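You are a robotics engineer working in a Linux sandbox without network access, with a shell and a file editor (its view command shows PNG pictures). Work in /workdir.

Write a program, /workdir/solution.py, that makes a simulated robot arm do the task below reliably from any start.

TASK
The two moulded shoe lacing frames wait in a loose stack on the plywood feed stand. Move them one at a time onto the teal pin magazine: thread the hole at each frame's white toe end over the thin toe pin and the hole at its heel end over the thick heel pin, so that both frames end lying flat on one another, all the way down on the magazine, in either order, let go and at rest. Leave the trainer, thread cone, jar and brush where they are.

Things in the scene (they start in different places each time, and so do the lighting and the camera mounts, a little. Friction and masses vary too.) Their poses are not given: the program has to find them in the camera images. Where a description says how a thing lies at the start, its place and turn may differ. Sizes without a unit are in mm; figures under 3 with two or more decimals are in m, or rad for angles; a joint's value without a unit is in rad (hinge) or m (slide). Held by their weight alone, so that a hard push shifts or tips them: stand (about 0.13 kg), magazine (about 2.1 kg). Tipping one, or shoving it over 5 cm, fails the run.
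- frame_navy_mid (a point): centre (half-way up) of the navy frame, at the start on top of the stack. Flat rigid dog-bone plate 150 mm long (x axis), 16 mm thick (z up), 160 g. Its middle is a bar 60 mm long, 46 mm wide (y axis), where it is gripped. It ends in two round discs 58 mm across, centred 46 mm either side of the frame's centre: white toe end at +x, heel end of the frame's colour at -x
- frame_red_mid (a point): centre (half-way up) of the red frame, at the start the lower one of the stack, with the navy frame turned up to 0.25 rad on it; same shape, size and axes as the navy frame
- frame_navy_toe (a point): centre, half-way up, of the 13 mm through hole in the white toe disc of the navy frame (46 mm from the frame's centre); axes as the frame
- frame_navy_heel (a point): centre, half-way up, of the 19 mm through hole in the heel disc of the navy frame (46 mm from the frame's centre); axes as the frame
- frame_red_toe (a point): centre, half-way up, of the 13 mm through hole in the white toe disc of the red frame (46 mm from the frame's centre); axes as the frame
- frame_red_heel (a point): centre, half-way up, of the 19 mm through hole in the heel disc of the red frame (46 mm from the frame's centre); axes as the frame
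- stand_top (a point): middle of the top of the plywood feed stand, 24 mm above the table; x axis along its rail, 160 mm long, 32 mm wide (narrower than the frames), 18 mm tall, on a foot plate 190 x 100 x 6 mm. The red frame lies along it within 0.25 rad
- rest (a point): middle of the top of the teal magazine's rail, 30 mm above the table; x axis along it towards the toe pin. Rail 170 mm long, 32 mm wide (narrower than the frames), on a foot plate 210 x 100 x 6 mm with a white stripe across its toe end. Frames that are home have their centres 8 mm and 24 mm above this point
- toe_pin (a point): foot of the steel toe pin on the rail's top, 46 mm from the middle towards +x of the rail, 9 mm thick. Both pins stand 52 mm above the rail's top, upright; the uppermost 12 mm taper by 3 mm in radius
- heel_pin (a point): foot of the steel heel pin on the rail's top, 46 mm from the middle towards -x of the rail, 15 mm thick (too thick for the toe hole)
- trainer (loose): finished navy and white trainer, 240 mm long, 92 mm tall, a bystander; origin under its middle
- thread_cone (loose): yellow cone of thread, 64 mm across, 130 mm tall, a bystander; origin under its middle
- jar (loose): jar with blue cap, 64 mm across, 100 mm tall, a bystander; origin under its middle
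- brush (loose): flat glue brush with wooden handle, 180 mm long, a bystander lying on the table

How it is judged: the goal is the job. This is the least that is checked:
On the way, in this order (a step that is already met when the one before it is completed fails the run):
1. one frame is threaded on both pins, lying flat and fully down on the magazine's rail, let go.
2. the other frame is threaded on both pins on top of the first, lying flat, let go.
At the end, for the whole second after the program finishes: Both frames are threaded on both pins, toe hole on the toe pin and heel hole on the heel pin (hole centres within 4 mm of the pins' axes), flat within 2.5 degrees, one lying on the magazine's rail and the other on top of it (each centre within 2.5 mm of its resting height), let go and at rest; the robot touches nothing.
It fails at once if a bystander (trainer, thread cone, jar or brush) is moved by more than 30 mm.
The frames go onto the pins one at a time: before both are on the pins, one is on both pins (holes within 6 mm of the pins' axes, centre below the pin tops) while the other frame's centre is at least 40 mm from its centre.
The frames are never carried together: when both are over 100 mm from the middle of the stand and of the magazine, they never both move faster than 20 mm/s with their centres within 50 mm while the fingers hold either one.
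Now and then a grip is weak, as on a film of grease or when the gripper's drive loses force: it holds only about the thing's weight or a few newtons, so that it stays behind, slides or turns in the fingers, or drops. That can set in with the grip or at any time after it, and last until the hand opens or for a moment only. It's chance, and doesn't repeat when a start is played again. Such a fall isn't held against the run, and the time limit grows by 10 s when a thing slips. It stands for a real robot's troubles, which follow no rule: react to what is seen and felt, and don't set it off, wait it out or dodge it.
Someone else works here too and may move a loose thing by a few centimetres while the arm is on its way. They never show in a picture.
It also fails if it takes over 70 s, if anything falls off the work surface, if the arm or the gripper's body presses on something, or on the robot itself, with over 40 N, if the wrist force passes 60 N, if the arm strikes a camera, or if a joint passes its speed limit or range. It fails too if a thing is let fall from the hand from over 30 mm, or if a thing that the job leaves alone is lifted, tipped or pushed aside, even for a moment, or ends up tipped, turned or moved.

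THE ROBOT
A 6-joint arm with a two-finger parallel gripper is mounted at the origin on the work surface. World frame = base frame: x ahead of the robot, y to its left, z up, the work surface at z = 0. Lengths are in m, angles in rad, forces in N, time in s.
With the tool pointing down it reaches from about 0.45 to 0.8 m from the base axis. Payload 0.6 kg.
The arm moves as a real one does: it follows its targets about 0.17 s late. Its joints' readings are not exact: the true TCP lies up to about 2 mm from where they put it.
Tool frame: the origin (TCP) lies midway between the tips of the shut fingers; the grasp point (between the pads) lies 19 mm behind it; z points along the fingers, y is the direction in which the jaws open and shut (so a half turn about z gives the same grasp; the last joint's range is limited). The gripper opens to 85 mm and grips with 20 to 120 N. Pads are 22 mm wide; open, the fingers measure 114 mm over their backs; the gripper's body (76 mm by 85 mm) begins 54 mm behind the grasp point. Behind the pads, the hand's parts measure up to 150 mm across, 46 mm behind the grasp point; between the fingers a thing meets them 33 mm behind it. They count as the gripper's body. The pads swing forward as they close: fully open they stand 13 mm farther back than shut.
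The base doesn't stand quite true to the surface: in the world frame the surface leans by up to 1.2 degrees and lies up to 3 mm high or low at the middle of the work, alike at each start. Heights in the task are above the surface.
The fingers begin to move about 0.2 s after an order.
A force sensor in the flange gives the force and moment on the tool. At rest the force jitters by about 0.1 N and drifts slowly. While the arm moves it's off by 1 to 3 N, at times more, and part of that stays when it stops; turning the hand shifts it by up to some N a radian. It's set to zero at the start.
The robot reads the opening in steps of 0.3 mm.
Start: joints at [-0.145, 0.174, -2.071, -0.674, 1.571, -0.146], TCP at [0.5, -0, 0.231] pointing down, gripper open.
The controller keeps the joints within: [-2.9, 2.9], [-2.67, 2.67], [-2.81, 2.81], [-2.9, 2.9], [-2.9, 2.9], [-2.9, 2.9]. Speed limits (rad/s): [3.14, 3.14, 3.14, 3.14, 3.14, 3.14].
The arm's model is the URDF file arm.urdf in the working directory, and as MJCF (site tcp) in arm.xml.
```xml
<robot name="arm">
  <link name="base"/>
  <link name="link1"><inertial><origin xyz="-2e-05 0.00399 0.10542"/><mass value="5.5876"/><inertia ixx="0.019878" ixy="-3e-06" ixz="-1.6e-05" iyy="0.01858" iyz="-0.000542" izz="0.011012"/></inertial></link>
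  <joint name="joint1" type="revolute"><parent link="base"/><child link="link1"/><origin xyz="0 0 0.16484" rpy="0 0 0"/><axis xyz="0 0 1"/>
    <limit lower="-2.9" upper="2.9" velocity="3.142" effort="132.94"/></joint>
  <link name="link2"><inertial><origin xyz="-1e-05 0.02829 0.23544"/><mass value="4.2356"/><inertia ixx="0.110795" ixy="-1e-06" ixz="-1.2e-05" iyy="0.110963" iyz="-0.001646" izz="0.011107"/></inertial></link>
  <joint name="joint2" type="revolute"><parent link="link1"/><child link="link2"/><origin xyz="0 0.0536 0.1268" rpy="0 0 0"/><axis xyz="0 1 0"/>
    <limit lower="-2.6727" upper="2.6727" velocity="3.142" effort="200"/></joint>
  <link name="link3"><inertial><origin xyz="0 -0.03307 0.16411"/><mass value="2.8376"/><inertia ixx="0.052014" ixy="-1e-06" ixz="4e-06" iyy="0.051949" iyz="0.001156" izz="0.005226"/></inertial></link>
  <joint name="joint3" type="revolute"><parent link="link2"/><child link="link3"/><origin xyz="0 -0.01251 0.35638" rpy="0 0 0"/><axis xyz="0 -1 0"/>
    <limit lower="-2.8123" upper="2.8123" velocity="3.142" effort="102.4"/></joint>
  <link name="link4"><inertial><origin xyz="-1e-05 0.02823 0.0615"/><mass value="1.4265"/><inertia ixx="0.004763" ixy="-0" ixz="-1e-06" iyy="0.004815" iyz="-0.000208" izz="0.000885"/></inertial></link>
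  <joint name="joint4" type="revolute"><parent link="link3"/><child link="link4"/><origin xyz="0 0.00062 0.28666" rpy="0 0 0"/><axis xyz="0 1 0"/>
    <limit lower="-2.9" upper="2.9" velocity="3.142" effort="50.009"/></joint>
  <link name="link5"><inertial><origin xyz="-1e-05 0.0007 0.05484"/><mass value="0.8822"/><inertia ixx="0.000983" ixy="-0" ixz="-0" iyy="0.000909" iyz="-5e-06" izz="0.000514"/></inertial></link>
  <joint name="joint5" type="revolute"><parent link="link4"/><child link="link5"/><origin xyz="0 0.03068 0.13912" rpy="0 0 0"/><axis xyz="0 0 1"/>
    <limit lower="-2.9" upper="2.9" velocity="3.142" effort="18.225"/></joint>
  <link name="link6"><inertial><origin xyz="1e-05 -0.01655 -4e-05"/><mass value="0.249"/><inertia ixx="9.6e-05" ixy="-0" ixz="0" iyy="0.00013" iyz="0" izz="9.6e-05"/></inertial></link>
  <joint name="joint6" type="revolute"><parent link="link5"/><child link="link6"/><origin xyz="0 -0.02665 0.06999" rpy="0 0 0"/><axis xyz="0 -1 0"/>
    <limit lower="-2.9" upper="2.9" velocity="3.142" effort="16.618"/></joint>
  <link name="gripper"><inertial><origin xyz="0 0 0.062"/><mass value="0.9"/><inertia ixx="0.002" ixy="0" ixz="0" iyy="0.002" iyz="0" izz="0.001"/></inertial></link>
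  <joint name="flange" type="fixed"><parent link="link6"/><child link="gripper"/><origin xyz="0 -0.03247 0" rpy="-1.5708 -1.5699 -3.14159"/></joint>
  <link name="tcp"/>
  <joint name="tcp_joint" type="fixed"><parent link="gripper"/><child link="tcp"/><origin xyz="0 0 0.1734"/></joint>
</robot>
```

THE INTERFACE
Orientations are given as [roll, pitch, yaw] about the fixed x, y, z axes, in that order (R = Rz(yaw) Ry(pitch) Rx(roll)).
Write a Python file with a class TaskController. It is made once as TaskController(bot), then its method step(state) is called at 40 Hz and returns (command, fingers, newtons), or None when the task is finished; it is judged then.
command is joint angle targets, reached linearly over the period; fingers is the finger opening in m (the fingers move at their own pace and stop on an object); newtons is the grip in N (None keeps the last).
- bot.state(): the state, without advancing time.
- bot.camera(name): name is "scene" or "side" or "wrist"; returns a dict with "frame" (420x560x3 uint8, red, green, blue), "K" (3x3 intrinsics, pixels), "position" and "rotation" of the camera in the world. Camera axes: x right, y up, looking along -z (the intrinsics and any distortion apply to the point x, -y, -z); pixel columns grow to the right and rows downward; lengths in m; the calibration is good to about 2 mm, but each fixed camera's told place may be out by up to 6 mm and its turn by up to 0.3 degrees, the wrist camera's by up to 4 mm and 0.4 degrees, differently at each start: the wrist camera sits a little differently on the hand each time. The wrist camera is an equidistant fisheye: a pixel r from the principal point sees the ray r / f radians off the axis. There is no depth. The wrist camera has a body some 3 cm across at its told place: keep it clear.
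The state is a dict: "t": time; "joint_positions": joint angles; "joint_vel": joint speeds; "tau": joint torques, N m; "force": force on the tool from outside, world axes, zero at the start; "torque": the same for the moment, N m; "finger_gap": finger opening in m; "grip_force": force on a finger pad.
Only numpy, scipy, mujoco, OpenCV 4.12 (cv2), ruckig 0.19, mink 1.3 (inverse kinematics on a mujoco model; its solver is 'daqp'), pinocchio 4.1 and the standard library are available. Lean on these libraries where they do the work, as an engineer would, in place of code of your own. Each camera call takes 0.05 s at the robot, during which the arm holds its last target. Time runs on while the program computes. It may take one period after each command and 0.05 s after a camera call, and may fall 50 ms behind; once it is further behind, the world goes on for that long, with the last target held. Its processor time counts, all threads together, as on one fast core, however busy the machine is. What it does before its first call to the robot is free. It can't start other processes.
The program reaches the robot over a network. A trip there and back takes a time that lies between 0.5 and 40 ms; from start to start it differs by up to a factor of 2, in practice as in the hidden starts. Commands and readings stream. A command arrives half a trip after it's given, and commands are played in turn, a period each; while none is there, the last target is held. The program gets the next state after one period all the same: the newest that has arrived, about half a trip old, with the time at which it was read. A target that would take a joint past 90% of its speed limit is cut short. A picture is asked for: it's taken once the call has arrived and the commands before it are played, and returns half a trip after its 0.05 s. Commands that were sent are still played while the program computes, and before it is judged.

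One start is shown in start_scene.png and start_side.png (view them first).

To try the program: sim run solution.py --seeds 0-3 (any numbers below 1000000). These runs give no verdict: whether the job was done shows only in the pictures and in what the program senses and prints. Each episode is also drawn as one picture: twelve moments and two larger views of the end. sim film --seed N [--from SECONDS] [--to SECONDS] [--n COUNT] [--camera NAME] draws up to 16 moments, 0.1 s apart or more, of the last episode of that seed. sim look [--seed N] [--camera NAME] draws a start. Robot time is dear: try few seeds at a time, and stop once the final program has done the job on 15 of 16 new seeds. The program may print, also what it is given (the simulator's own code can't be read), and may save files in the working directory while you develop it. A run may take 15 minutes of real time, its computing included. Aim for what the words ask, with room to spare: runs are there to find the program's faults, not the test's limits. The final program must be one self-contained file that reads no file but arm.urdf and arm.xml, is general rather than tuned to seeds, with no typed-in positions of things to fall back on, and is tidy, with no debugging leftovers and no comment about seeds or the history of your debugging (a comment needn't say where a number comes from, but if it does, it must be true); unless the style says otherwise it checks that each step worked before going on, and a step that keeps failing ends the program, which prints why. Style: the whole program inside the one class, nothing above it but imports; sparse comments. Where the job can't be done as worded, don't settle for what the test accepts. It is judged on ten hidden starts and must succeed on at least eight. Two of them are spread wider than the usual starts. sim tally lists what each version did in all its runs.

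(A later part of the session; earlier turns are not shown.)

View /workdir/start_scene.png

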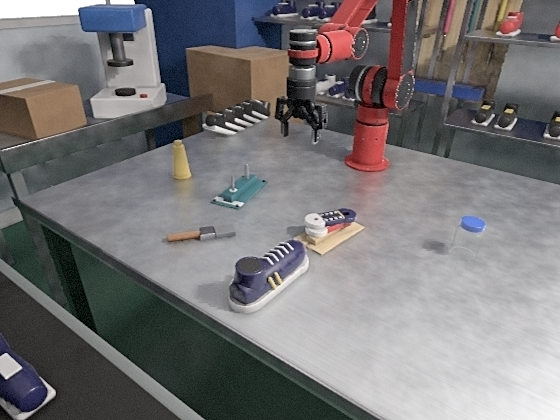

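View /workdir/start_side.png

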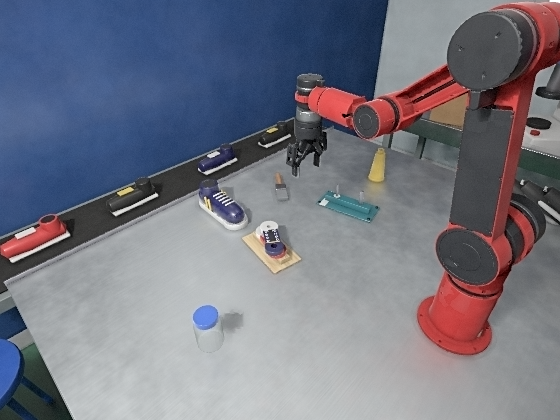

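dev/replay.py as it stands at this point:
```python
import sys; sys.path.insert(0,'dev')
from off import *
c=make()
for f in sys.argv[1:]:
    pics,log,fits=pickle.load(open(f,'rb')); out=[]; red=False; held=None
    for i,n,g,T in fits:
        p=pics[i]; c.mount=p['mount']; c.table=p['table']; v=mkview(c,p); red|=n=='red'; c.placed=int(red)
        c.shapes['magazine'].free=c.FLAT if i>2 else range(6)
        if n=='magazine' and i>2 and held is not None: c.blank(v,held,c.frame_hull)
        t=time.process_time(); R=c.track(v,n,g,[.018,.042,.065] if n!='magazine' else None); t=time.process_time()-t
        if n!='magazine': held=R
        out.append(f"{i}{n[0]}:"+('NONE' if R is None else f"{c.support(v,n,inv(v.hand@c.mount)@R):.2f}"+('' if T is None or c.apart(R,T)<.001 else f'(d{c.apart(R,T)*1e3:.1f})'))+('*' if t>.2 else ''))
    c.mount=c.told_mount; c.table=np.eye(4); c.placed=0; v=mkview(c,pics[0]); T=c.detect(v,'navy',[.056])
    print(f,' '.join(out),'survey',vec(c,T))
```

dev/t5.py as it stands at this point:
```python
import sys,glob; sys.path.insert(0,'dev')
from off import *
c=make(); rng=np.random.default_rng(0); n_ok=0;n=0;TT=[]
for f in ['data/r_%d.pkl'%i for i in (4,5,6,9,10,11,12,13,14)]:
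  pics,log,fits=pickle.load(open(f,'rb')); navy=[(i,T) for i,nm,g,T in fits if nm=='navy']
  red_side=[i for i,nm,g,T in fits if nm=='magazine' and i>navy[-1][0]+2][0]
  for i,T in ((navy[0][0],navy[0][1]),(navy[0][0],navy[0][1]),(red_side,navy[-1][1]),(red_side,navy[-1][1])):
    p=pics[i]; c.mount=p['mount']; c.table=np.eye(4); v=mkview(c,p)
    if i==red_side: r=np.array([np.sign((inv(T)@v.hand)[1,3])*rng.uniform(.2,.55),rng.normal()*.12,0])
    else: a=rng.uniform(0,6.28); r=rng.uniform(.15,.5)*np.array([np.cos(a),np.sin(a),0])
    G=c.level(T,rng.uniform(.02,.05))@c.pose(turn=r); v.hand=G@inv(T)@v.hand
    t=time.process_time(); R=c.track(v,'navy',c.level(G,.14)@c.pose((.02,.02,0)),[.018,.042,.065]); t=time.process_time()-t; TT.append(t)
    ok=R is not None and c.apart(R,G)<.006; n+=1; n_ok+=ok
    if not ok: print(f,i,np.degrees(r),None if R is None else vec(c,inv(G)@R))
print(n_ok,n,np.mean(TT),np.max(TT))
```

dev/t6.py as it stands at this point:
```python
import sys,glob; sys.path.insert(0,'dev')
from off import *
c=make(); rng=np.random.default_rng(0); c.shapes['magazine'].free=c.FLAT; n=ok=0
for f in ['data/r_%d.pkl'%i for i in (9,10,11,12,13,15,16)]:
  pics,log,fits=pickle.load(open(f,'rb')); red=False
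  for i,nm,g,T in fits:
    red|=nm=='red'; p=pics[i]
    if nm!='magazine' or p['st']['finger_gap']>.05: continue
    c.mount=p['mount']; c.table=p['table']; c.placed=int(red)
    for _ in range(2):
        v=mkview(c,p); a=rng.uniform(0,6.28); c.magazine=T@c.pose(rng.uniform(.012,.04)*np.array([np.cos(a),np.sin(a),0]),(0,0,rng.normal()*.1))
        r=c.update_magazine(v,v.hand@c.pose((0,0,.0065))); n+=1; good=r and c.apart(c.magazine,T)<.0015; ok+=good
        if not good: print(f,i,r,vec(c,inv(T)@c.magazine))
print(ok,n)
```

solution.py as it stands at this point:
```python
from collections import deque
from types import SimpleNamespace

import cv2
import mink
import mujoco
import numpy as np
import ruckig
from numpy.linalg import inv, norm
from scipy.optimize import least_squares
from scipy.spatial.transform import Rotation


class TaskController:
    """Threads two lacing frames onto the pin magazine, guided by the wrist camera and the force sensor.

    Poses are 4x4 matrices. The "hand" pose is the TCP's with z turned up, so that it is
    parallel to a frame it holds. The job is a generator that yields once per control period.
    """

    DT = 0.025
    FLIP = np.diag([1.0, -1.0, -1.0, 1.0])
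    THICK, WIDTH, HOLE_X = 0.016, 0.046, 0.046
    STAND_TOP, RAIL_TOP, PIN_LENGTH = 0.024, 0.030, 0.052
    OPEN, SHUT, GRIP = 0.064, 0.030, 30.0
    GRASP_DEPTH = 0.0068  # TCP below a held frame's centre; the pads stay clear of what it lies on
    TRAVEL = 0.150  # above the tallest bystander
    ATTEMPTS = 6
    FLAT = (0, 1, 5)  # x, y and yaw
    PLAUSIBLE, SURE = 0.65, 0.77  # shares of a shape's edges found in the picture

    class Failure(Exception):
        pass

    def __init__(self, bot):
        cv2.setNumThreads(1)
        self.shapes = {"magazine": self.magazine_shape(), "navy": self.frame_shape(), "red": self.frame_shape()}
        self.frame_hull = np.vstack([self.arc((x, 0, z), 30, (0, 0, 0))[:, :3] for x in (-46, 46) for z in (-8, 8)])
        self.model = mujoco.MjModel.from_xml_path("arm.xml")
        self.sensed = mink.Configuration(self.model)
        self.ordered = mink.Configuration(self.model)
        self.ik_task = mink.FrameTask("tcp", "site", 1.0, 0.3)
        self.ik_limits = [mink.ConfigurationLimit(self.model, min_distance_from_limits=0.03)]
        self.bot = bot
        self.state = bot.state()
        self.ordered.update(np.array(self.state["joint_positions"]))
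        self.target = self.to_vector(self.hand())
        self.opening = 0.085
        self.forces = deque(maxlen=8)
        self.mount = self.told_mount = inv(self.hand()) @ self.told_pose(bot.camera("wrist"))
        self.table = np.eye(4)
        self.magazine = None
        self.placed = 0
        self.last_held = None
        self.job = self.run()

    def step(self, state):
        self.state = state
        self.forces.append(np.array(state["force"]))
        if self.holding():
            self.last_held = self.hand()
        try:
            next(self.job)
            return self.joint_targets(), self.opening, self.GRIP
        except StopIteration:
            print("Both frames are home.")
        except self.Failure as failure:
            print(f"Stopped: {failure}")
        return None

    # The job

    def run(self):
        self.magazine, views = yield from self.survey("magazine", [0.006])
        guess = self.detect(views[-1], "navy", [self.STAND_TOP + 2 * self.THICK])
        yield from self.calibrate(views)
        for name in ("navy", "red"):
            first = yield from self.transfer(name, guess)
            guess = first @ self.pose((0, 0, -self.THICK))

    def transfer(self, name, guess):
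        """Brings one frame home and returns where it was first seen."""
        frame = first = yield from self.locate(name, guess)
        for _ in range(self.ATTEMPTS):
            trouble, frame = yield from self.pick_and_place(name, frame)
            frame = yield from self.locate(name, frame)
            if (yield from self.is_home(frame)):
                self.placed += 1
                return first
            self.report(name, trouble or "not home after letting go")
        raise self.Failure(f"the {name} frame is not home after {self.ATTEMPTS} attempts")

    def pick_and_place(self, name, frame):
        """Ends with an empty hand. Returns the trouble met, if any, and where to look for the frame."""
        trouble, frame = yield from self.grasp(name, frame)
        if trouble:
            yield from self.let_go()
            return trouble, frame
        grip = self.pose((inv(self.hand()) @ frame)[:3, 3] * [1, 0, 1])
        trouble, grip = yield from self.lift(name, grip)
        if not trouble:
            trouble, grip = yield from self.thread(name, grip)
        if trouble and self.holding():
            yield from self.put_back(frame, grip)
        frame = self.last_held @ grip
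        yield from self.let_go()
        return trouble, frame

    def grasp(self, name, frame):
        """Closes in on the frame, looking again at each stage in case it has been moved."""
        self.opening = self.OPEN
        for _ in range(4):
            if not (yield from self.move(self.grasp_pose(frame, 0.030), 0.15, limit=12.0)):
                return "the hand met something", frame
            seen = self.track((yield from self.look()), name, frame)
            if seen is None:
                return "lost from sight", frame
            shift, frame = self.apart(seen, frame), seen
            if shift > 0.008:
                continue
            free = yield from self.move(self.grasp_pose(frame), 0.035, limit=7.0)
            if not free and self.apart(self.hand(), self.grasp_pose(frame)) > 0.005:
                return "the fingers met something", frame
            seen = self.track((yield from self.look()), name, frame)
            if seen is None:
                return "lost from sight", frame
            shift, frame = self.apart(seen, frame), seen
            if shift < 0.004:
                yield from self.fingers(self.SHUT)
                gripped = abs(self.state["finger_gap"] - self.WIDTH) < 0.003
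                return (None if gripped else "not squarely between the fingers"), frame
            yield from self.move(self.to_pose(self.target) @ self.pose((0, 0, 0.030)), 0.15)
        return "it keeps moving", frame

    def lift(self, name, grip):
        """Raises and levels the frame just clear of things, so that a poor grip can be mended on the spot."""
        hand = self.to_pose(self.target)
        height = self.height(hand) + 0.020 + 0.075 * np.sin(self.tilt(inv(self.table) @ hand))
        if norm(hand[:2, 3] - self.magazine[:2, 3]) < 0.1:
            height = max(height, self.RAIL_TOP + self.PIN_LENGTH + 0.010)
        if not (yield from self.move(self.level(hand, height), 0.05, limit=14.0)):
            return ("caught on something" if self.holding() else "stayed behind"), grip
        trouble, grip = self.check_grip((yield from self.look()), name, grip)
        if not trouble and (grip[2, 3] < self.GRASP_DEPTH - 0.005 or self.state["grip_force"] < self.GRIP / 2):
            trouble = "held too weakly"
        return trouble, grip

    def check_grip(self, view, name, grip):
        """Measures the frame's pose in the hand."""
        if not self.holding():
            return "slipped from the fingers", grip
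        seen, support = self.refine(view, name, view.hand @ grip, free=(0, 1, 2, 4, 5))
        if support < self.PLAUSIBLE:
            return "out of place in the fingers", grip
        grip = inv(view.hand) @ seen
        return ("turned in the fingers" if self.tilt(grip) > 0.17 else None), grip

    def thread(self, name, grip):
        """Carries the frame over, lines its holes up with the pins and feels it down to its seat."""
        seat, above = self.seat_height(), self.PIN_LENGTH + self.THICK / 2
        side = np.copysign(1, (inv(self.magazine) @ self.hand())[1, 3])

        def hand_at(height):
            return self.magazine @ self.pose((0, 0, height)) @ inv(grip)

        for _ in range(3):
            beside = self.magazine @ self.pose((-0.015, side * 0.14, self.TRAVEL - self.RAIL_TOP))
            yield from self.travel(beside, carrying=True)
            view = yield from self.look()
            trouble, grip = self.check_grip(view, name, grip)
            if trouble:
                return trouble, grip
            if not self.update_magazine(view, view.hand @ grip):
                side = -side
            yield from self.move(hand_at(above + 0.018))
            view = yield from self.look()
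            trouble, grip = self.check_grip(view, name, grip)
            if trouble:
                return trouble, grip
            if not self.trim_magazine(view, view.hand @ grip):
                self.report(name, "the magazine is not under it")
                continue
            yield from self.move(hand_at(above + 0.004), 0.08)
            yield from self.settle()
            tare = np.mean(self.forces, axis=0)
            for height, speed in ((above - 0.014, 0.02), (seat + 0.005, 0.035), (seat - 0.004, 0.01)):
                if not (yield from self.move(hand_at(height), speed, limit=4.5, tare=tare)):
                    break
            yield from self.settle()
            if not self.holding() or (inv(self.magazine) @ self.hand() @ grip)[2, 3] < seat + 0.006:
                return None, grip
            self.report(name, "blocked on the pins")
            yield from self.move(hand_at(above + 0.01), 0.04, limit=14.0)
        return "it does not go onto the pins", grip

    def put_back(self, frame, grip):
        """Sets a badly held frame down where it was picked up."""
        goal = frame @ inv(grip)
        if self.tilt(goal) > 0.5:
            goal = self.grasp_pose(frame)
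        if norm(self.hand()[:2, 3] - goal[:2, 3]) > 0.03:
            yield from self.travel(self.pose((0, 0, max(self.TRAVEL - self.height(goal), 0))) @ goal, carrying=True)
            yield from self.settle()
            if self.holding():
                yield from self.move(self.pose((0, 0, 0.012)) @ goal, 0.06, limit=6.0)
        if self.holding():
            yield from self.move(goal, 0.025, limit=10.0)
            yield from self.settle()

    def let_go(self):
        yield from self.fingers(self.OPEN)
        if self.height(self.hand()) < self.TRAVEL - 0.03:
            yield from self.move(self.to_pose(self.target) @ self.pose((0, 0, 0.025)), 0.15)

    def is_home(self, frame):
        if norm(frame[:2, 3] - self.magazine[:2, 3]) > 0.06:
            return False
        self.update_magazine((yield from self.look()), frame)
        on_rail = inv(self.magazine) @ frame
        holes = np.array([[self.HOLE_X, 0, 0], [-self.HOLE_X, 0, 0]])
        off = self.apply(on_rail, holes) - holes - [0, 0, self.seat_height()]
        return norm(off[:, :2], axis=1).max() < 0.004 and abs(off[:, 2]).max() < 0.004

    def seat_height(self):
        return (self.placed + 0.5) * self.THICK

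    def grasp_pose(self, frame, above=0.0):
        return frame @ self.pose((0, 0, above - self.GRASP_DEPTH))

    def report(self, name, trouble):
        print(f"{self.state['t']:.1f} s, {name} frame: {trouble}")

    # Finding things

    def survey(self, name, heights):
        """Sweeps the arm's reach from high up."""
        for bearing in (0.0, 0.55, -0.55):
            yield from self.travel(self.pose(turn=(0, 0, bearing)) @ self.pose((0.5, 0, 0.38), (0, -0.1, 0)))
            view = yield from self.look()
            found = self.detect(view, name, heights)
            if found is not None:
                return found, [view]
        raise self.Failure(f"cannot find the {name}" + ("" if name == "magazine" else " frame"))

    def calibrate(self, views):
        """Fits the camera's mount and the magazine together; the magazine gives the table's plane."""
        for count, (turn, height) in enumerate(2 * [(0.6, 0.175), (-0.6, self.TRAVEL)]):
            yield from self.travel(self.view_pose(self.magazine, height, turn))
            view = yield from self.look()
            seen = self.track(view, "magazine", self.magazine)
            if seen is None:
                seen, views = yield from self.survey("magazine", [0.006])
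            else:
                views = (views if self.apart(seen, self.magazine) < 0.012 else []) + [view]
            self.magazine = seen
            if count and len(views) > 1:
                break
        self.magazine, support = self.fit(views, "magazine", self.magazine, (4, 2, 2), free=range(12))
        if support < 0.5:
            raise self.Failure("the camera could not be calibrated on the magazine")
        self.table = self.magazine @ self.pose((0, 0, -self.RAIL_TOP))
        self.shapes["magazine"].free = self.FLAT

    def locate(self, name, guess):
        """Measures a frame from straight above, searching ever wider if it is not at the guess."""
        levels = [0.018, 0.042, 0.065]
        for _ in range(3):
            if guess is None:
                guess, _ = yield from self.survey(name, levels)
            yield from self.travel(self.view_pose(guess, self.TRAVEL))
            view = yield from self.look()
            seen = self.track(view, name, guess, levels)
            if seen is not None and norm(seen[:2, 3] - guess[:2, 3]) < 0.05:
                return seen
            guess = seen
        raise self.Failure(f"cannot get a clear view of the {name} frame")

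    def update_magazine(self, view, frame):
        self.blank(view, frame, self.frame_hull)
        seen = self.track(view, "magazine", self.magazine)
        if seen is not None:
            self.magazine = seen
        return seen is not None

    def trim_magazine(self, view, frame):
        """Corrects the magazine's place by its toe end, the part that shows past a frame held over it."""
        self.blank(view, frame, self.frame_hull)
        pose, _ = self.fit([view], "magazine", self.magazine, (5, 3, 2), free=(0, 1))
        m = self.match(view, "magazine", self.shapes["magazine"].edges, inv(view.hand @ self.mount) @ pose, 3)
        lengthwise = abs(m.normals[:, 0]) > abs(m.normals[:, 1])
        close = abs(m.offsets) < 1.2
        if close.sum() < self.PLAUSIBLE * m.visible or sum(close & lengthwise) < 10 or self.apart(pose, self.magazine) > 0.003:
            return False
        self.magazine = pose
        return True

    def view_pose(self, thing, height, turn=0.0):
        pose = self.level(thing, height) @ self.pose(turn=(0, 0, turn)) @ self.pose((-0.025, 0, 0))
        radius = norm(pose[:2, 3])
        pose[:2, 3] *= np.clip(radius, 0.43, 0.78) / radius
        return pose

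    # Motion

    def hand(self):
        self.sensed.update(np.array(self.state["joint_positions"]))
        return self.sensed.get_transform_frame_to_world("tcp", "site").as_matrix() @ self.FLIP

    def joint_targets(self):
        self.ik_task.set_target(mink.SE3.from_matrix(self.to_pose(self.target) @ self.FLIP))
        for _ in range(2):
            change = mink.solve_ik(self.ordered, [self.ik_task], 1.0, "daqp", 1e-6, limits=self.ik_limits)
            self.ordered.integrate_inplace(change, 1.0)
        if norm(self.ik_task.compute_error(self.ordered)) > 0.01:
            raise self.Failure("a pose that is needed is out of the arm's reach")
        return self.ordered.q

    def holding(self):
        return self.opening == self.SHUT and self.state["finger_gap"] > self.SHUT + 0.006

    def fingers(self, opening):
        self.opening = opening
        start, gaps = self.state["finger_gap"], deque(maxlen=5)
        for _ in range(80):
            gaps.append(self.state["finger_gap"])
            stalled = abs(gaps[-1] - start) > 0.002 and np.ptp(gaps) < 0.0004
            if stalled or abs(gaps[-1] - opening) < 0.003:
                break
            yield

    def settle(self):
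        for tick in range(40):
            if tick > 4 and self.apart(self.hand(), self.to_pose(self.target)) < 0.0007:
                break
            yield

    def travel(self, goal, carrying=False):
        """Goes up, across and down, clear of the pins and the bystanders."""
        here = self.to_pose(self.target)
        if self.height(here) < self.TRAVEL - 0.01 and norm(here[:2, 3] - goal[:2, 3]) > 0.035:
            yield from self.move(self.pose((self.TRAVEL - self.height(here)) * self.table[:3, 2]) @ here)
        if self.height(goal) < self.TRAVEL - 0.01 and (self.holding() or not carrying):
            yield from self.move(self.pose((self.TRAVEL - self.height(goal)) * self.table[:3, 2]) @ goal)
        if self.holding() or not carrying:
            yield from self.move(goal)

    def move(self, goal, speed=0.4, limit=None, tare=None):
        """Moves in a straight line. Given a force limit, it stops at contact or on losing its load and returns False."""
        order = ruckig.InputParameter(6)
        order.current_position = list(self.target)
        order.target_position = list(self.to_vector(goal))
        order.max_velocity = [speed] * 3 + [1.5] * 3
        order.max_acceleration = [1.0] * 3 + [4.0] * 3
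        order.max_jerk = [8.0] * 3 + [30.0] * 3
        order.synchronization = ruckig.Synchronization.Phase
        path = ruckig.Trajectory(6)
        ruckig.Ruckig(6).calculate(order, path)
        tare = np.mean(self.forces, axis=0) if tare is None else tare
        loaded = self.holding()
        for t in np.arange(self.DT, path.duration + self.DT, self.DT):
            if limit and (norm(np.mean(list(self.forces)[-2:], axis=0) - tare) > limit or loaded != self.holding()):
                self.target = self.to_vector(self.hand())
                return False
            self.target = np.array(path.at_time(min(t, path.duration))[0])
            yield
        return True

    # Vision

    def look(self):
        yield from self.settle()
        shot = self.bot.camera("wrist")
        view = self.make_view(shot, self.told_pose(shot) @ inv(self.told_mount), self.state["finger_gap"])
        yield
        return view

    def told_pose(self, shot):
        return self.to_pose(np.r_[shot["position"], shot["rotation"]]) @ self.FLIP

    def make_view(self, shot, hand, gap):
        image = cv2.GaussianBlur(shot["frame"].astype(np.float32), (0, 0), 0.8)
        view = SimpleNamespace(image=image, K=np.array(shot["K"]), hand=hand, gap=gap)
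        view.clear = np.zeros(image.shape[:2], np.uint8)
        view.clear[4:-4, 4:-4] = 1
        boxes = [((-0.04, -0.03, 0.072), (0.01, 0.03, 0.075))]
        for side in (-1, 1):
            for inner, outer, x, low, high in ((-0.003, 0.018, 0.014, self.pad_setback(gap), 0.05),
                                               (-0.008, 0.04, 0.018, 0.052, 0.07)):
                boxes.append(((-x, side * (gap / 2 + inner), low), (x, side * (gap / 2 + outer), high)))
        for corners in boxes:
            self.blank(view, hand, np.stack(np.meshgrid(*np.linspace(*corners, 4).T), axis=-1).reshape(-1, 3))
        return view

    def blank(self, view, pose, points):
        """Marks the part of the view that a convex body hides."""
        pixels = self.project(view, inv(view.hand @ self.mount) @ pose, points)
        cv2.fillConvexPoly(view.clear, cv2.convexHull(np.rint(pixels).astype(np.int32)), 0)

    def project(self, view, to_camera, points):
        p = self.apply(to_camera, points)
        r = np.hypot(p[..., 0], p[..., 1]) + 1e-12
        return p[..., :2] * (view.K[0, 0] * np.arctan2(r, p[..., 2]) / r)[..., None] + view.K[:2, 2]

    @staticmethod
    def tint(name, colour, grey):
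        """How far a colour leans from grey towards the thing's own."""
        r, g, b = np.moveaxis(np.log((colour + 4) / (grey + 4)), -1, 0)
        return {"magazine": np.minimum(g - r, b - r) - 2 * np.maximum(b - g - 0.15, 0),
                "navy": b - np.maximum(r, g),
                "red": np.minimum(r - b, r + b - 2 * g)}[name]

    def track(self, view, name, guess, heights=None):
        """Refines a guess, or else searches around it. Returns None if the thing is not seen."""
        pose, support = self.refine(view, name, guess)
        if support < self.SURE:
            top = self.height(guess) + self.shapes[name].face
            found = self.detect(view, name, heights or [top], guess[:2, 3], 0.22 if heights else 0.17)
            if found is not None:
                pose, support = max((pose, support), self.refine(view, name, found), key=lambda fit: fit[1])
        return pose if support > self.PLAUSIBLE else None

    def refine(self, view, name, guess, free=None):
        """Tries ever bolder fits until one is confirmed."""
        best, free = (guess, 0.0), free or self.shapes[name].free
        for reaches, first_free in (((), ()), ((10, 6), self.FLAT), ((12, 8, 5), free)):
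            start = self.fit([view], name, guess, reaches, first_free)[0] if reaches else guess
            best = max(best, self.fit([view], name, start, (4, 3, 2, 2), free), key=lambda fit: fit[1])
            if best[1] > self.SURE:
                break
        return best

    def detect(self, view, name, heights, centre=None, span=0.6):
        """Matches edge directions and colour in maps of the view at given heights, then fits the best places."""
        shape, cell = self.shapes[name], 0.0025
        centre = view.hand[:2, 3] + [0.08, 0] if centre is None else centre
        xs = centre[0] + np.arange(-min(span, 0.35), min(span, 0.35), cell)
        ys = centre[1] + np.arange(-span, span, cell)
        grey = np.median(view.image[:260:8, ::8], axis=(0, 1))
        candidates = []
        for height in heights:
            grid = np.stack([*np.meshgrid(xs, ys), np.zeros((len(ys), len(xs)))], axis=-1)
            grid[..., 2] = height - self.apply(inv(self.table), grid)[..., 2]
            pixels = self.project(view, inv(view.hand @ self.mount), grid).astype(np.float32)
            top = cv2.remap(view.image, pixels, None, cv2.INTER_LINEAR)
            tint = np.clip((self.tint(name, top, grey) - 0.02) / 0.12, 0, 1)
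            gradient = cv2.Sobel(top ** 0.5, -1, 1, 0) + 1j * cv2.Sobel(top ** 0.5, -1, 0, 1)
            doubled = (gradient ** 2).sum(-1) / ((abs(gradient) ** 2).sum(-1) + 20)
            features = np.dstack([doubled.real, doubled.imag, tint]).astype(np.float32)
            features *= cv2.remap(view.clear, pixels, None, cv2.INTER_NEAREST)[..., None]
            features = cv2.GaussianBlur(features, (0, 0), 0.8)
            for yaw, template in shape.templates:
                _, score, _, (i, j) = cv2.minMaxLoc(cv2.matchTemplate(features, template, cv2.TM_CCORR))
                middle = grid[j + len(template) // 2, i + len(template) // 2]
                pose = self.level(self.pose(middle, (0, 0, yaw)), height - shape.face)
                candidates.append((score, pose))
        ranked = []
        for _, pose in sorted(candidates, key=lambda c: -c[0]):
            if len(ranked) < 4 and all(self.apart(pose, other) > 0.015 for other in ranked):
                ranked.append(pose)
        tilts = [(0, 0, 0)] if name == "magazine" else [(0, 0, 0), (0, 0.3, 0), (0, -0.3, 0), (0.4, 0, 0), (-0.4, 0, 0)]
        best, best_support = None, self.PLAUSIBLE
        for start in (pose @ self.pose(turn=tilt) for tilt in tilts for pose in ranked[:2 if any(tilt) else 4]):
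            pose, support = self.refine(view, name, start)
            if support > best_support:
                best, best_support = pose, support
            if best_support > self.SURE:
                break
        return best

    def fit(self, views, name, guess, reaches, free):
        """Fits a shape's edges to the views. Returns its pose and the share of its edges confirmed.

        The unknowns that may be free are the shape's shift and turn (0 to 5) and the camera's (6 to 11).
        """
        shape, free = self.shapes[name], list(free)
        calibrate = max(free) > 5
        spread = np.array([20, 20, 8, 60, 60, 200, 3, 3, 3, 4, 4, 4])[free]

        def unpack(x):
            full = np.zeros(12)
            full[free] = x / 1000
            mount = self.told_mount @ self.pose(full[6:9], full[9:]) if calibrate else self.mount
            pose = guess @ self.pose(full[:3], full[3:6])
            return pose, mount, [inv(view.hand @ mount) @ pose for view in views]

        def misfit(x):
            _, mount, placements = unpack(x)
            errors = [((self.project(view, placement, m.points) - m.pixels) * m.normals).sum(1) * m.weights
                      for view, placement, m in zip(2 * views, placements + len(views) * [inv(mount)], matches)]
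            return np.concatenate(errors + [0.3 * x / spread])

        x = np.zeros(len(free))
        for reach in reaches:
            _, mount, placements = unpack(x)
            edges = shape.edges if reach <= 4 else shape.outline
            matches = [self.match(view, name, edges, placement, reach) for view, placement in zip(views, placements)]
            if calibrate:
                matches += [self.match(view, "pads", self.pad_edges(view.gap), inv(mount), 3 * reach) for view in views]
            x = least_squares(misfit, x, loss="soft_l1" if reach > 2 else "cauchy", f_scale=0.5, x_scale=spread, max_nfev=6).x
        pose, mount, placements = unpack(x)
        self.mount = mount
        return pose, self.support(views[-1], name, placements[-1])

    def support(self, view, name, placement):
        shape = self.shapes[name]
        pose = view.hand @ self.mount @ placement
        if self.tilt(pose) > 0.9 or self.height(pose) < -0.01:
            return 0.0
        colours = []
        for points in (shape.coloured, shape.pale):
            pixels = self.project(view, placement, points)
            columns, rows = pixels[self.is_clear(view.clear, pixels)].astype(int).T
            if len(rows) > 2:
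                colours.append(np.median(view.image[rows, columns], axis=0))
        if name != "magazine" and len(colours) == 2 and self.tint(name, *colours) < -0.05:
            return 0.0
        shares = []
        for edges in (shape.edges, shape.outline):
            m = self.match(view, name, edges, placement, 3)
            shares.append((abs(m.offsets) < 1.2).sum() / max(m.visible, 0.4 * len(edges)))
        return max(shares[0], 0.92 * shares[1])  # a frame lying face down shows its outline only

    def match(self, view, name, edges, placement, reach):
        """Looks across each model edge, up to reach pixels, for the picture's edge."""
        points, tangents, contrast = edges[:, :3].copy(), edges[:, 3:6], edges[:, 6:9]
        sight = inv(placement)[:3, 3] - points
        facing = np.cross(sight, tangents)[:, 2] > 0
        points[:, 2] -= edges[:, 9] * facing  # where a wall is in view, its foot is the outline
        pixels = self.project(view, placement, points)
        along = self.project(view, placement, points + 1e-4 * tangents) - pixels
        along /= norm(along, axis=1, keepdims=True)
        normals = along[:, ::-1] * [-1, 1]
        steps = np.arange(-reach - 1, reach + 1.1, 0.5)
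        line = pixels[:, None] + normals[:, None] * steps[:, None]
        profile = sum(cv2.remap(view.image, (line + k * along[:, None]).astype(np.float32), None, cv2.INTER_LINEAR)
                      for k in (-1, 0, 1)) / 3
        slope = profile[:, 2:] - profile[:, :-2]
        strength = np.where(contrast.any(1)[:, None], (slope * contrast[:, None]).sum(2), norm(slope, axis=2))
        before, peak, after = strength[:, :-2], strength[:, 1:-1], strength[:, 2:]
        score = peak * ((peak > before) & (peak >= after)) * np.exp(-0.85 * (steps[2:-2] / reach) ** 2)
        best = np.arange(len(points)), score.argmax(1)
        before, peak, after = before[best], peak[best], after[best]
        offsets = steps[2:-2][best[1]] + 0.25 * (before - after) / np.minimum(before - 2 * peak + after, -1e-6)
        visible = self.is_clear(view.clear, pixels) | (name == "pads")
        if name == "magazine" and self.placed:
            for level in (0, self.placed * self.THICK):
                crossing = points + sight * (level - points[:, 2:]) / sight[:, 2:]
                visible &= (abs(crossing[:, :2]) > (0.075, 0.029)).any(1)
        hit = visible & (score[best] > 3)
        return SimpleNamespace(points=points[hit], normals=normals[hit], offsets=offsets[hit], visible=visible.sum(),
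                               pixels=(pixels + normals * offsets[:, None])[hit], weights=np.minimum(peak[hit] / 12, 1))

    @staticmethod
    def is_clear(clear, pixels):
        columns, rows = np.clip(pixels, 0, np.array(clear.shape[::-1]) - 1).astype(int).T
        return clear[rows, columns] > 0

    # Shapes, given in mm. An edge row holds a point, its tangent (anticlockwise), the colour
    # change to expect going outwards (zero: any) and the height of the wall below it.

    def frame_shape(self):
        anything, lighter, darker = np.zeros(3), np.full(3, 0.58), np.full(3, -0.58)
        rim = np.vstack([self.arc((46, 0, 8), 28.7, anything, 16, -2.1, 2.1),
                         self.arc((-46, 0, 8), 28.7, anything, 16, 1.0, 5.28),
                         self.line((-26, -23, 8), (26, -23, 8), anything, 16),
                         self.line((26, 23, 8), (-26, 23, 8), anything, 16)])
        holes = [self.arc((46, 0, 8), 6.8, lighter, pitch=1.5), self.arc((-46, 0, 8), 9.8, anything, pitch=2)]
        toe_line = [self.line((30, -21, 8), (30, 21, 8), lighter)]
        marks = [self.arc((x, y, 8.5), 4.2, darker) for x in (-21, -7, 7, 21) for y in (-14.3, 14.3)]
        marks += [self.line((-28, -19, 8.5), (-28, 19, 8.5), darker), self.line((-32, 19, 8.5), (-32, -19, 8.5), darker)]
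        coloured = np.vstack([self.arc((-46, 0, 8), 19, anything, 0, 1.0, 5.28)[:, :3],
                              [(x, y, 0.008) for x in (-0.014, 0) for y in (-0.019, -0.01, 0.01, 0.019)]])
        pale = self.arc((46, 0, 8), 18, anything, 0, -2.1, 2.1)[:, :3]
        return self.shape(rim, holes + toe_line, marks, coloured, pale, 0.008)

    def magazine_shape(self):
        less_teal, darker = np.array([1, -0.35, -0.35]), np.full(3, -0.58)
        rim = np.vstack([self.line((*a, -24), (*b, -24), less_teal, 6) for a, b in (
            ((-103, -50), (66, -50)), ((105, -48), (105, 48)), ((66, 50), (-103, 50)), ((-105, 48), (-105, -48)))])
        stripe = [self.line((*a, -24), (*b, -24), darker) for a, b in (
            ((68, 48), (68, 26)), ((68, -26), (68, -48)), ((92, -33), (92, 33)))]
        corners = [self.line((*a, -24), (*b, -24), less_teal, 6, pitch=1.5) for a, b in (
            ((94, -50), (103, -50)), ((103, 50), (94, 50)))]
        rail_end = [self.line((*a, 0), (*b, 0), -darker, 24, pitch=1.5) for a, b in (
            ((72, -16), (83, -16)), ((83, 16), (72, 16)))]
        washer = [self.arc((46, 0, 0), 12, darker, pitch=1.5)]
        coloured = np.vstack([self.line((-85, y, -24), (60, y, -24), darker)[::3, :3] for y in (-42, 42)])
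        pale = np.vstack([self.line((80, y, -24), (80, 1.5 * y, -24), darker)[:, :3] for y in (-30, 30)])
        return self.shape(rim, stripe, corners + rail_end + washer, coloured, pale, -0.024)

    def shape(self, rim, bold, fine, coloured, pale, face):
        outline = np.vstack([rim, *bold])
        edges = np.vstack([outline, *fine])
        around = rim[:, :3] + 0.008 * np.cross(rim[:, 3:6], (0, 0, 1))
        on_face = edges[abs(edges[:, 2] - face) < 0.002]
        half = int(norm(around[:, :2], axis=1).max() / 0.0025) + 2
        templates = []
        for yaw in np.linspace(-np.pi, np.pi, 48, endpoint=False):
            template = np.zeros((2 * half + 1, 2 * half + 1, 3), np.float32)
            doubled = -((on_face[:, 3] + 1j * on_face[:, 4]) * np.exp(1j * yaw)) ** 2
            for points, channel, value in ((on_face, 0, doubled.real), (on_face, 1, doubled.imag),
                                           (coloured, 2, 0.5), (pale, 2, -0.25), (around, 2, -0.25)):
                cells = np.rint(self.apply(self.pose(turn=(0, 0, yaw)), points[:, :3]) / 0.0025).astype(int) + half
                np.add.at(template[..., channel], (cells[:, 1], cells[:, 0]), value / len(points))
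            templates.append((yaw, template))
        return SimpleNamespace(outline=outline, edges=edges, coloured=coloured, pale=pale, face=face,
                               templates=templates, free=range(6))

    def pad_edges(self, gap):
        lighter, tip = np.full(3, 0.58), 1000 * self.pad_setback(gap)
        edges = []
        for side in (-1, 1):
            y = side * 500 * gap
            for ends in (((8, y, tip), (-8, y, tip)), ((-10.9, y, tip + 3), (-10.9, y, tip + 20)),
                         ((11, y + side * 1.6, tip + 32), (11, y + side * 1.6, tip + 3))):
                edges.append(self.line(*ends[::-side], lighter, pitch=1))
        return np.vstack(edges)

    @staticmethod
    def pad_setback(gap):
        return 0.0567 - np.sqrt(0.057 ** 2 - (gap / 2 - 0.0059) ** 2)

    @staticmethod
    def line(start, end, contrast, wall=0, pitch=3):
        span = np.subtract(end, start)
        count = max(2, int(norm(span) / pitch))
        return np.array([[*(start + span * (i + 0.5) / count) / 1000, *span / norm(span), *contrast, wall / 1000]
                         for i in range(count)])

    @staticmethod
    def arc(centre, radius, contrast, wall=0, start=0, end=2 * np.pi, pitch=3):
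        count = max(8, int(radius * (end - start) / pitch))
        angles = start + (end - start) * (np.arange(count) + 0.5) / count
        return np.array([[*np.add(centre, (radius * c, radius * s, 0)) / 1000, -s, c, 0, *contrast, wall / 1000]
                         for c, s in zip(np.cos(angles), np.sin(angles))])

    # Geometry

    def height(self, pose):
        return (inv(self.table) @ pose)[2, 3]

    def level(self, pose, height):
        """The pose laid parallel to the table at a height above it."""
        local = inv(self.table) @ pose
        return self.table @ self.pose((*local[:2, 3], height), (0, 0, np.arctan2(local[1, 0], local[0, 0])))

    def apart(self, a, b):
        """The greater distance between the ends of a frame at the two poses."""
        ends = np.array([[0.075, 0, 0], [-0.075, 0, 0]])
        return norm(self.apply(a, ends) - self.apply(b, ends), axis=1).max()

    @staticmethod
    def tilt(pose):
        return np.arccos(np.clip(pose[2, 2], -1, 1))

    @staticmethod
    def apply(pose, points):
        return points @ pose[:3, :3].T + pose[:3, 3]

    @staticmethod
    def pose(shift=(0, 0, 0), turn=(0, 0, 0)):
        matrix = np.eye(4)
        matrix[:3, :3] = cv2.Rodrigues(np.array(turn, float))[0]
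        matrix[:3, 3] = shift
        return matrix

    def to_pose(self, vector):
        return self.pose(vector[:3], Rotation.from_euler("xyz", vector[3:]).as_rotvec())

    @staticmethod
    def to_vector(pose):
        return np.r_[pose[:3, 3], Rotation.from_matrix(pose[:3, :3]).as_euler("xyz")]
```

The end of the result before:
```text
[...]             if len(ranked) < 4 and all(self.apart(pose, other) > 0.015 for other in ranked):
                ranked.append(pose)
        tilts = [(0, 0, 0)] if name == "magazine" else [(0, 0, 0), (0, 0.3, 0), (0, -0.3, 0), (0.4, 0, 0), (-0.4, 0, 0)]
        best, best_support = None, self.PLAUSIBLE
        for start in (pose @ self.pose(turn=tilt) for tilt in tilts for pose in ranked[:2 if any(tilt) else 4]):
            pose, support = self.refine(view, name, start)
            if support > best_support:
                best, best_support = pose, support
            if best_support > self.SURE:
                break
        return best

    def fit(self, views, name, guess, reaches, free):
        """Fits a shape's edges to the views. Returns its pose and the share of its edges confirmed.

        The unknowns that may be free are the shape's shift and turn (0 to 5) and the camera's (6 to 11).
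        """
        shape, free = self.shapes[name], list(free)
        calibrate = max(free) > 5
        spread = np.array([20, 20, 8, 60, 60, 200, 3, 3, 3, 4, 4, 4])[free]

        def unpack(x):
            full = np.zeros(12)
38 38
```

```bash
cd /workdir; python - <<'E'
s=open('solution.py').read()
def rep(a,b,n=1):
    global s
    assert s.count(a)==n,a
    s=s.replace(a,b)
def between(a,b,new):
    global s
    i=s.index(a); j=s.index(b,i); s=s[:i]+new+s[j:]
between("    def support(self","    def match(self",'''    def support(self, view, name, placement):
        """The share of the shape's edges that the view confirms, or 0 if the pose or the colour is wrong."""
        def share(edges):
            m = self.match(view, name, edges, placement, 3)
            return (abs(m.offsets) < 1.2).sum() / max(m.visible, 0.4 * len(edges))

        shape, pose = self.shapes[name], view.hand @ self.mount @ placement
        if self.tilt(pose) > 0.9 or self.height(pose) < -0.01:
            return 0.0
        if name == "magazine":
            return share(shape.edges)
        colours = []
        for points in (shape.coloured, shape.pale):
            pixels = self.project(view, placement, points)
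            columns, rows = pixels[self.is_clear(view.clear, pixels)].astype(int).T
            if len(rows) > 2:
                colours.append(np.median(view.image[rows, columns], axis=0))
        if len(colours) == 2 and self.tint(name, *colours) < -0.05:
            return 0.0
        return max(share(shape.edges), 0.92 * share(shape.outline))  # face down, only the outline shows

''')
rep('''        if close.sum() < self.PLAUSIBLE * m.visible or sum(close & lengthwise) < 10 or self.apart(pose, self.magazine) > 0.003:
''','''        confirmed = close.sum() > self.PLAUSIBLE * m.visible and sum(close & lengthwise) >= 10
        if not confirmed or self.apart(pose, self.magazine) > 0.003:
''')
rep("Given a force limit, it stops at contact or on losing its load and returns False.","Given a force limit, it stops and returns False at contact or a lost load.")
rep('''        tilts = [(0, 0, 0)] if name == "magazine" else [(0, 0, 0), (0, 0.3, 0), (0, -0.3, 0), (0.4, 0, 0), (-0.4, 0, 0)]
''','''        tilts = [] if name == "magazine" else [(0, 0.3, 0), (0, -0.3, 0), (0.4, 0, 0), (-0.4, 0, 0)]
''')
rep("for start in (pose @ self.pose(turn=tilt) for tilt in tilts for pose in ranked[:2 if any(tilt) else 4]):","for start in ranked + [pose @ self.pose(turn=tilt) for tilt in tilts for pose in ranked[:2]]:")
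rep('''            x = least_squares(misfit, x, loss="soft_l1" if reach > 2 else "cauchy", f_scale=0.5, x_scale=spread, max_nfev=6).x
''','''            loss = "soft_l1" if reach > 2 else "cauchy"
            x = least_squares(misfit, x, loss=loss, f_scale=0.5, x_scale=spread, max_nfev=6).x
''')
rep("marks += [self.line((-28, -19, 8.5), (-28, 19, 8.5), darker), self.line((-32, 19, 8.5), (-32, -19, 8.5), darker)]","marks += [self.line((x, -y, 8.5), (x, y, 8.5), darker) for x, y in ((-28, 19), (-32, -19))]")
rep("    DT = 0.025\n","    DT = 0.025\n    CELL = 0.0025  # of the maps searched for things\n")
rep("shape, cell = self.shapes[name], 0.0025","shape = self.shapes[name]")
rep("0.35), cell)","0.35), self.CELL)"); rep("span, span, cell)","span, span, self.CELL)")
rep(".max() / 0.0025)",".max() / self.CELL)"); rep("points[:, :3]) / 0.0025)","points[:, :3]) / self.CELL)")
rep("        boxes = [((-0.04, -0.03, 0.072), (0.01, 0.03, 0.075))]\n","        boxes = [((-0.04, -0.03, 0.072), (0.01, 0.03, 0.075))]  # the palm, then pads and knuckles\n")
open('solution.py','w').write(s)
E
awk 'length>120{print FILENAME": "FNR": "length}' solution.py; export OMP_NUM_THREADS=1; python dev/replay.py data/r_9.pkl data/r_1[0-6].pkl | tr ' ' '\n' | grep 'NONE\|data\|:0\.[67]' | tr '\n' ' '; python dev/t5.py; python dev/t6.py; sed -n '470,$p' solution.py
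```

```text
data/r_9.pkl 3n:0.78(d5.0) data/r_10.pkl data/r_11.pkl data/r_12.pkl data/r_13.pkl data/r_14.pkl 20r:NONE* 26r:0.77(d10.5) 27r:0.77 data/r_15.pkl 17r:0.78(d3.3) data/r_16.pkl 14n:0.73* 29r:0.70* 36 36 0.5942404181388891 1.3966110930000006
38 38
        return best

    def fit(self, views, name, guess, reaches, free):
        """Fits a shape's edges to the views. Returns its pose and the share of its edges confirmed.

        The unknowns that may be free are the shape's shift and turn (0 to 5) and the camera's (6 to 11).
        """
        shape, free = self.shapes[name], list(free)
        calibrate = max(free) > 5
        spread = np.array([20, 20, 8, 60, 60, 200, 3, 3, 3, 4, 4, 4])[free]

        def unpack(x):
            full = np.zeros(12)
            full[free] = x / 1000
            mount = self.told_mount @ self.pose(full[6:9], full[9:]) if calibrate else self.mount
            pose = guess @ self.pose(full[:3], full[3:6])
            return pose, mount, [inv(view.hand @ mount) @ pose for view in views]

        def misfit(x):
            _, mount, placements = unpack(x)
            errors = [((self.project(view, placement, m.points) - m.pixels) * m.normals).sum(1) * m.weights
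                      for view, placement, m in zip(2 * views, placements + len(views) * [inv(mount)], matches)]
            return np.concatenate(errors + [0.3 * x / spread])

        x = np.zeros(len(free))
        for reach in reaches:
            _, mount, placements = unpack(x)
            edges = shape.edges if reach <= 4 else shape.outline
            matches = [self.match(view, name, edges, placement, reach) for view, placement in zip(views, placements)]
            if calibrate:
                matches += [self.match(view, "pads", self.pad_edges(view.gap), inv(mount), 3 * reach) for view in views]
            loss = "soft_l1" if reach > 2 else "cauchy"
            x = least_squares(misfit, x, loss=loss, f_scale=0.5, x_scale=spread, max_nfev=6).x
        pose, mount, placements = unpack(x)
        self.mount = mount
        return pose, self.support(views[-1], name, placements[-1])

    def support(self, view, name, placement):
        """The share of the shape's edges that the view confirms, or 0 if the pose or the colour is wrong."""
        def share(edges):
            m = self.match(view, name, edges, placement, 3)
            return (abs(m.offsets) < 1.2).sum() / max(m.visible, 0.4 * len(edges))

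        shape, pose = self.shapes[name], view.hand @ self.mount @ placement
        if self.tilt(pose) > 0.9 or self.height(pose) < -0.01:
            return 0.0
        if name == "magazine":
            return share(shape.edges)
        colours = []
        for points in (shape.coloured, shape.pale):
            pixels = self.project(view, placement, points)
            columns, rows = pixels[self.is_clear(view.clear, pixels)].astype(int).T
            if len(rows) > 2:
                colours.append(np.median(view.image[rows, columns], axis=0))
        if len(colours) == 2 and self.tint(name, *colours) < -0.05:
            return 0.0
        return max(share(shape.edges), 0.92 * share(shape.outline))  # face down, only the outline shows

    def match(self, view, name, edges, placement, reach):
        """Looks across each model edge, up to reach pixels, for the picture's edge."""
        points, tangents, contrast = edges[:, :3].copy(), edges[:, 3:6], edges[:, 6:9]
        sight = inv(placement)[:3, 3] - points
        facing = np.cross(sight, tangents)[:, 2] > 0
        points[:, 2] -= edges[:, 9] * facing  # where a wall is in view, its foot is the outline
        pixels = self.project(view, placement, points)
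        along = self.project(view, placement, points + 1e-4 * tangents) - pixels
        along /= norm(along, axis=1, keepdims=True)
        normals = along[:, ::-1] * [-1, 1]
        steps = np.arange(-reach - 1, reach + 1.1, 0.5)
        line = pixels[:, None] + normals[:, None] * steps[:, None]
        profile = sum(cv2.remap(view.image, (line + k * along[:, None]).astype(np.float32), None, cv2.INTER_LINEAR)
                      for k in (-1, 0, 1)) / 3
        slope = profile[:, 2:] - profile[:, :-2]
        strength = np.where(contrast.any(1)[:, None], (slope * contrast[:, None]).sum(2), norm(slope, axis=2))
        before, peak, after = strength[:, :-2], strength[:, 1:-1], strength[:, 2:]
        score = peak * ((peak > before) & (peak >= after)) * np.exp(-0.85 * (steps[2:-2] / reach) ** 2)
        best = np.arange(len(points)), score.argmax(1)
        before, peak, after = before[best], peak[best], after[best]
        offsets = steps[2:-2][best[1]] + 0.25 * (before - after) / np.minimum(before - 2 * peak + after, -1e-6)
        visible = self.is_clear(view.clear, pixels) | (name == "pads")
        if name == "magazine" and self.placed:
            for level in (0, self.placed * self.THICK):
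                crossing = points + sight * (level - points[:, 2:]) / sight[:, 2:]
                visible &= (abs(crossing[:, :2]) > (0.075, 0.029)).any(1)
        hit = visible & (score[best] > 3)
        return SimpleNamespace(points=points[hit], normals=normals[hit], offsets=offsets[hit], visible=visible.sum(),
                               pixels=(pixels + normals * offsets[:, None])[hit], weights=np.minimum(peak[hit] / 12, 1))

    @staticmethod
    def is_clear(clear, pixels):
        columns, rows = np.clip(pixels, 0, np.array(clear.shape[::-1]) - 1).astype(int).T
        return clear[rows, columns] > 0

    # Shapes, given in mm. An edge row holds a point, its tangent (anticlockwise), the colour
    # change to expect going outwards (zero: any) and the height of the wall below it.

    def frame_shape(self):
        anything, lighter, darker = np.zeros(3), np.full(3, 0.58), np.full(3, -0.58)
        rim = np.vstack([self.arc((46, 0, 8), 28.7, anything, 16, -2.1, 2.1),
                         self.arc((-46, 0, 8), 28.7, anything, 16, 1.0, 5.28),
                         self.line((-26, -23, 8), (26, -23, 8), anything, 16),
                         self.line((26, 23, 8), (-26, 23, 8), anything, 16)])
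        holes = [self.arc((46, 0, 8), 6.8, lighter, pitch=1.5), self.arc((-46, 0, 8), 9.8, anything, pitch=2)]
        toe_line = [self.line((30, -21, 8), (30, 21, 8), lighter)]
        marks = [self.arc((x, y, 8.5), 4.2, darker) for x in (-21, -7, 7, 21) for y in (-14.3, 14.3)]
        marks += [self.line((x, -y, 8.5), (x, y, 8.5), darker) for x, y in ((-28, 19), (-32, -19))]
        coloured = np.vstack([self.arc((-46, 0, 8), 19, anything, 0, 1.0, 5.28)[:, :3],
                              [(x, y, 0.008) for x in (-0.014, 0) for y in (-0.019, -0.01, 0.01, 0.019)]])
        pale = self.arc((46, 0, 8), 18, anything, 0, -2.1, 2.1)[:, :3]
        return self.shape(rim, holes + toe_line, marks, coloured, pale, 0.008)

    def magazine_shape(self):
        less_teal, darker = np.array([1, -0.35, -0.35]), np.full(3, -0.58)
        rim = np.vstack([self.line((*a, -24), (*b, -24), less_teal, 6) for a, b in (
            ((-103, -50), (66, -50)), ((105, -48), (105, 48)), ((66, 50), (-103, 50)), ((-105, 48), (-105, -48)))])
        stripe = [self.line((*a, -24), (*b, -24), darker) for a, b in (
            ((68, 48), (68, 26)), ((68, -26), (68, -48)), ((92, -33), (92, 33)))]
        corners = [self.line((*a, -24), (*b, -24), less_teal, 6, pitch=1.5) for a, b in (
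            ((94, -50), (103, -50)), ((103, 50), (94, 50)))]
        rail_end = [self.line((*a, 0), (*b, 0), -darker, 24, pitch=1.5) for a, b in (
            ((72, -16), (83, -16)), ((83, 16), (72, 16)))]
        washer = [self.arc((46, 0, 0), 12, darker, pitch=1.5)]
        coloured = np.vstack([self.line((-85, y, -24), (60, y, -24), darker)[::3, :3] for y in (-42, 42)])
        pale = np.vstack([self.line((80, y, -24), (80, 1.5 * y, -24), darker)[:, :3] for y in (-30, 30)])
        return self.shape(rim, stripe, corners + rail_end + washer, coloured, pale, -0.024)

    def shape(self, rim, bold, fine, coloured, pale, face):
        outline = np.vstack([rim, *bold])
        edges = np.vstack([outline, *fine])
        around = rim[:, :3] + 0.008 * np.cross(rim[:, 3:6], (0, 0, 1))
        on_face = edges[abs(edges[:, 2] - face) < 0.002]
        half = int(norm(around[:, :2], axis=1).max() / self.CELL) + 2
        templates = []
        for yaw in np.linspace(-np.pi, np.pi, 48, endpoint=False):
            template = np.zeros((2 * half + 1, 2 * half + 1, 3), np.float32)
            doubled = -((on_face[:, 3] + 1j * on_face[:, 4]) * np.exp(1j * yaw)) ** 2
            for points, channel, value in ((on_face, 0, doubled.real), (on_face, 1, doubled.imag),
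                                           (coloured, 2, 0.5), (pale, 2, -0.25), (around, 2, -0.25)):
                cells = np.rint(self.apply(self.pose(turn=(0, 0, yaw)), points[:, :3]) / self.CELL).astype(int) + half
                np.add.at(template[..., channel], (cells[:, 1], cells[:, 0]), value / len(points))
            templates.append((yaw, template))
        return SimpleNamespace(outline=outline, edges=edges, coloured=coloured, pale=pale, face=face,
                               templates=templates, free=range(6))

    def pad_edges(self, gap):
        lighter, tip = np.full(3, 0.58), 1000 * self.pad_setback(gap)
        edges = []
        for side in (-1, 1):
            y = side * 500 * gap
            for ends in (((8, y, tip), (-8, y, tip)), ((-10.9, y, tip + 3), (-10.9, y, tip + 20)),
                         ((11, y + side * 1.6, tip + 32), (11, y + side * 1.6, tip + 3))):
                edges.append(self.line(*ends[::-side], lighter, pitch=1))
        return np.vstack(edges)

    @staticmethod
    def pad_setback(gap):
        return 0.0567 - np.sqrt(0.057 ** 2 - (gap / 2 - 0.0059) ** 2)

    @staticmethod
    def line(start, end, contrast, wall=0, pitch=3):
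        span = np.subtract(end, start)
        count = max(2, int(norm(span) / pitch))
        return np.array([[*(start + span * (i + 0.5) / count) / 1000, *span / norm(span), *contrast, wall / 1000]
                         for i in range(count)])

    @staticmethod
    def arc(centre, radius, contrast, wall=0, start=0, end=2 * np.pi, pitch=3):
        count = max(8, int(radius * (end - start) / pitch))
        angles = start + (end - start) * (np.arange(count) + 0.5) / count
        return np.array([[*np.add(centre, (radius * c, radius * s, 0)) / 1000, -s, c, 0, *contrast, wall / 1000]
                         for c, s in zip(np.cos(angles), np.sin(angles))])

    # Geometry

    def height(self, pose):
        return (inv(self.table) @ pose)[2, 3]

    def level(self, pose, height):
        """The pose laid parallel to the table at a height above it."""
        local = inv(self.table) @ pose
        return self.table @ self.pose((*local[:2, 3], height), (0, 0, np.arctan2(local[1, 0], local[0, 0])))

    def apart(self, a, b):
        """The greater distance between the ends of a frame at the two poses."""
        ends = np.array([[0.075, 0, 0], [-0.075, 0, 0]])
        return norm(self.apply(a, ends) - self.apply(b, ends), axis=1).max()

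    @staticmethod
    def tilt(pose):
        return np.arccos(np.clip(pose[2, 2], -1, 1))

    @staticmethod
    def apply(pose, points):
        return points @ pose[:3, :3].T + pose[:3, 3]

    @staticmethod
    def pose(shift=(0, 0, 0), turn=(0, 0, 0)):
        matrix = np.eye(4)
        matrix[:3, :3] = cv2.Rodrigues(np.array(turn, float))[0]
        matrix[:3, 3] = shift
        return matrix

    def to_pose(self, vector):
        return self.pose(vector[:3], Rotation.from_euler("xyz", vector[3:]).as_rotvec())

    @staticmethod
    def to_vector(pose):
        return np.r_[pose[:3, 3], Rotation.from_matrix(pose[:3, :3]).as_euler("xyz")]
```

```bash
cd /workdir; python - <<'E'
s=open('solution.py').read()
a=s.index("    def refine(self"); b=s.index("    def detect(")
s=s[:a]+'''    def refine(self, view, name, guess, free=None):
        """Tries ever bolder fits until one is nearly perfect, or else polishes the best."""
        best, free = (guess, 0.0), free or self.shapes[name].free
        for reaches, first_free in (((4,), free), ((10, 6, 4), self.FLAT), ((12, 8, 5), free)):
            start, _ = self.fit([view], name, guess, reaches, first_free)
            best = max(best, self.fit([view], name, start, (4, 3, 2, 2), free), key=lambda fit: fit[1])
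            if best[1] > 0.88:
                return best
        return max(best, self.fit([view], name, best[0], (4, 3, 2, 2), free), key=lambda fit: fit[1])

'''+s[b:]
open('solution.py','w').write(s)
E
export OMP_NUM_THREADS=1; python dev/replay.py data/r_9.pkl data/r_1[0-6].pkl | tr ' ' '\n' | grep 'NONE\|data\|:0\.[67]\|(d' | tr '\n' ' '; python dev/t5.py; python dev/t6.py
```

```text
data/r_9.pkl data/r_10.pkl data/r_11.pkl data/r_12.pkl 6n:0.95(d19.8)* data/r_13.pkl data/r_14.pkl 7n:0.96(d156.1)* 12n:0.84(d1.9) 19r:0.81(d1.3) 20r:NONE* 24r:0.90(d5.1) 25r:0.85(d1.9) 26r:0.78(d16.7) 27r:0.79 data/r_15.pkl 8n:0.98(d126.7)* 17r:0.92(d1.5) data/r_16.pkl 8n:0.82(d173.0)* 14n:0.75* 15n:0.85(d1.0) 23r:0.86(d213.8)* 24r:0.81(d1.2)* 28r:0.81(d1.6) 29r:0.70* 30r:0.82(d1.2) 36 36 0.6607376368333333 1.2786087990000006
38 38
```

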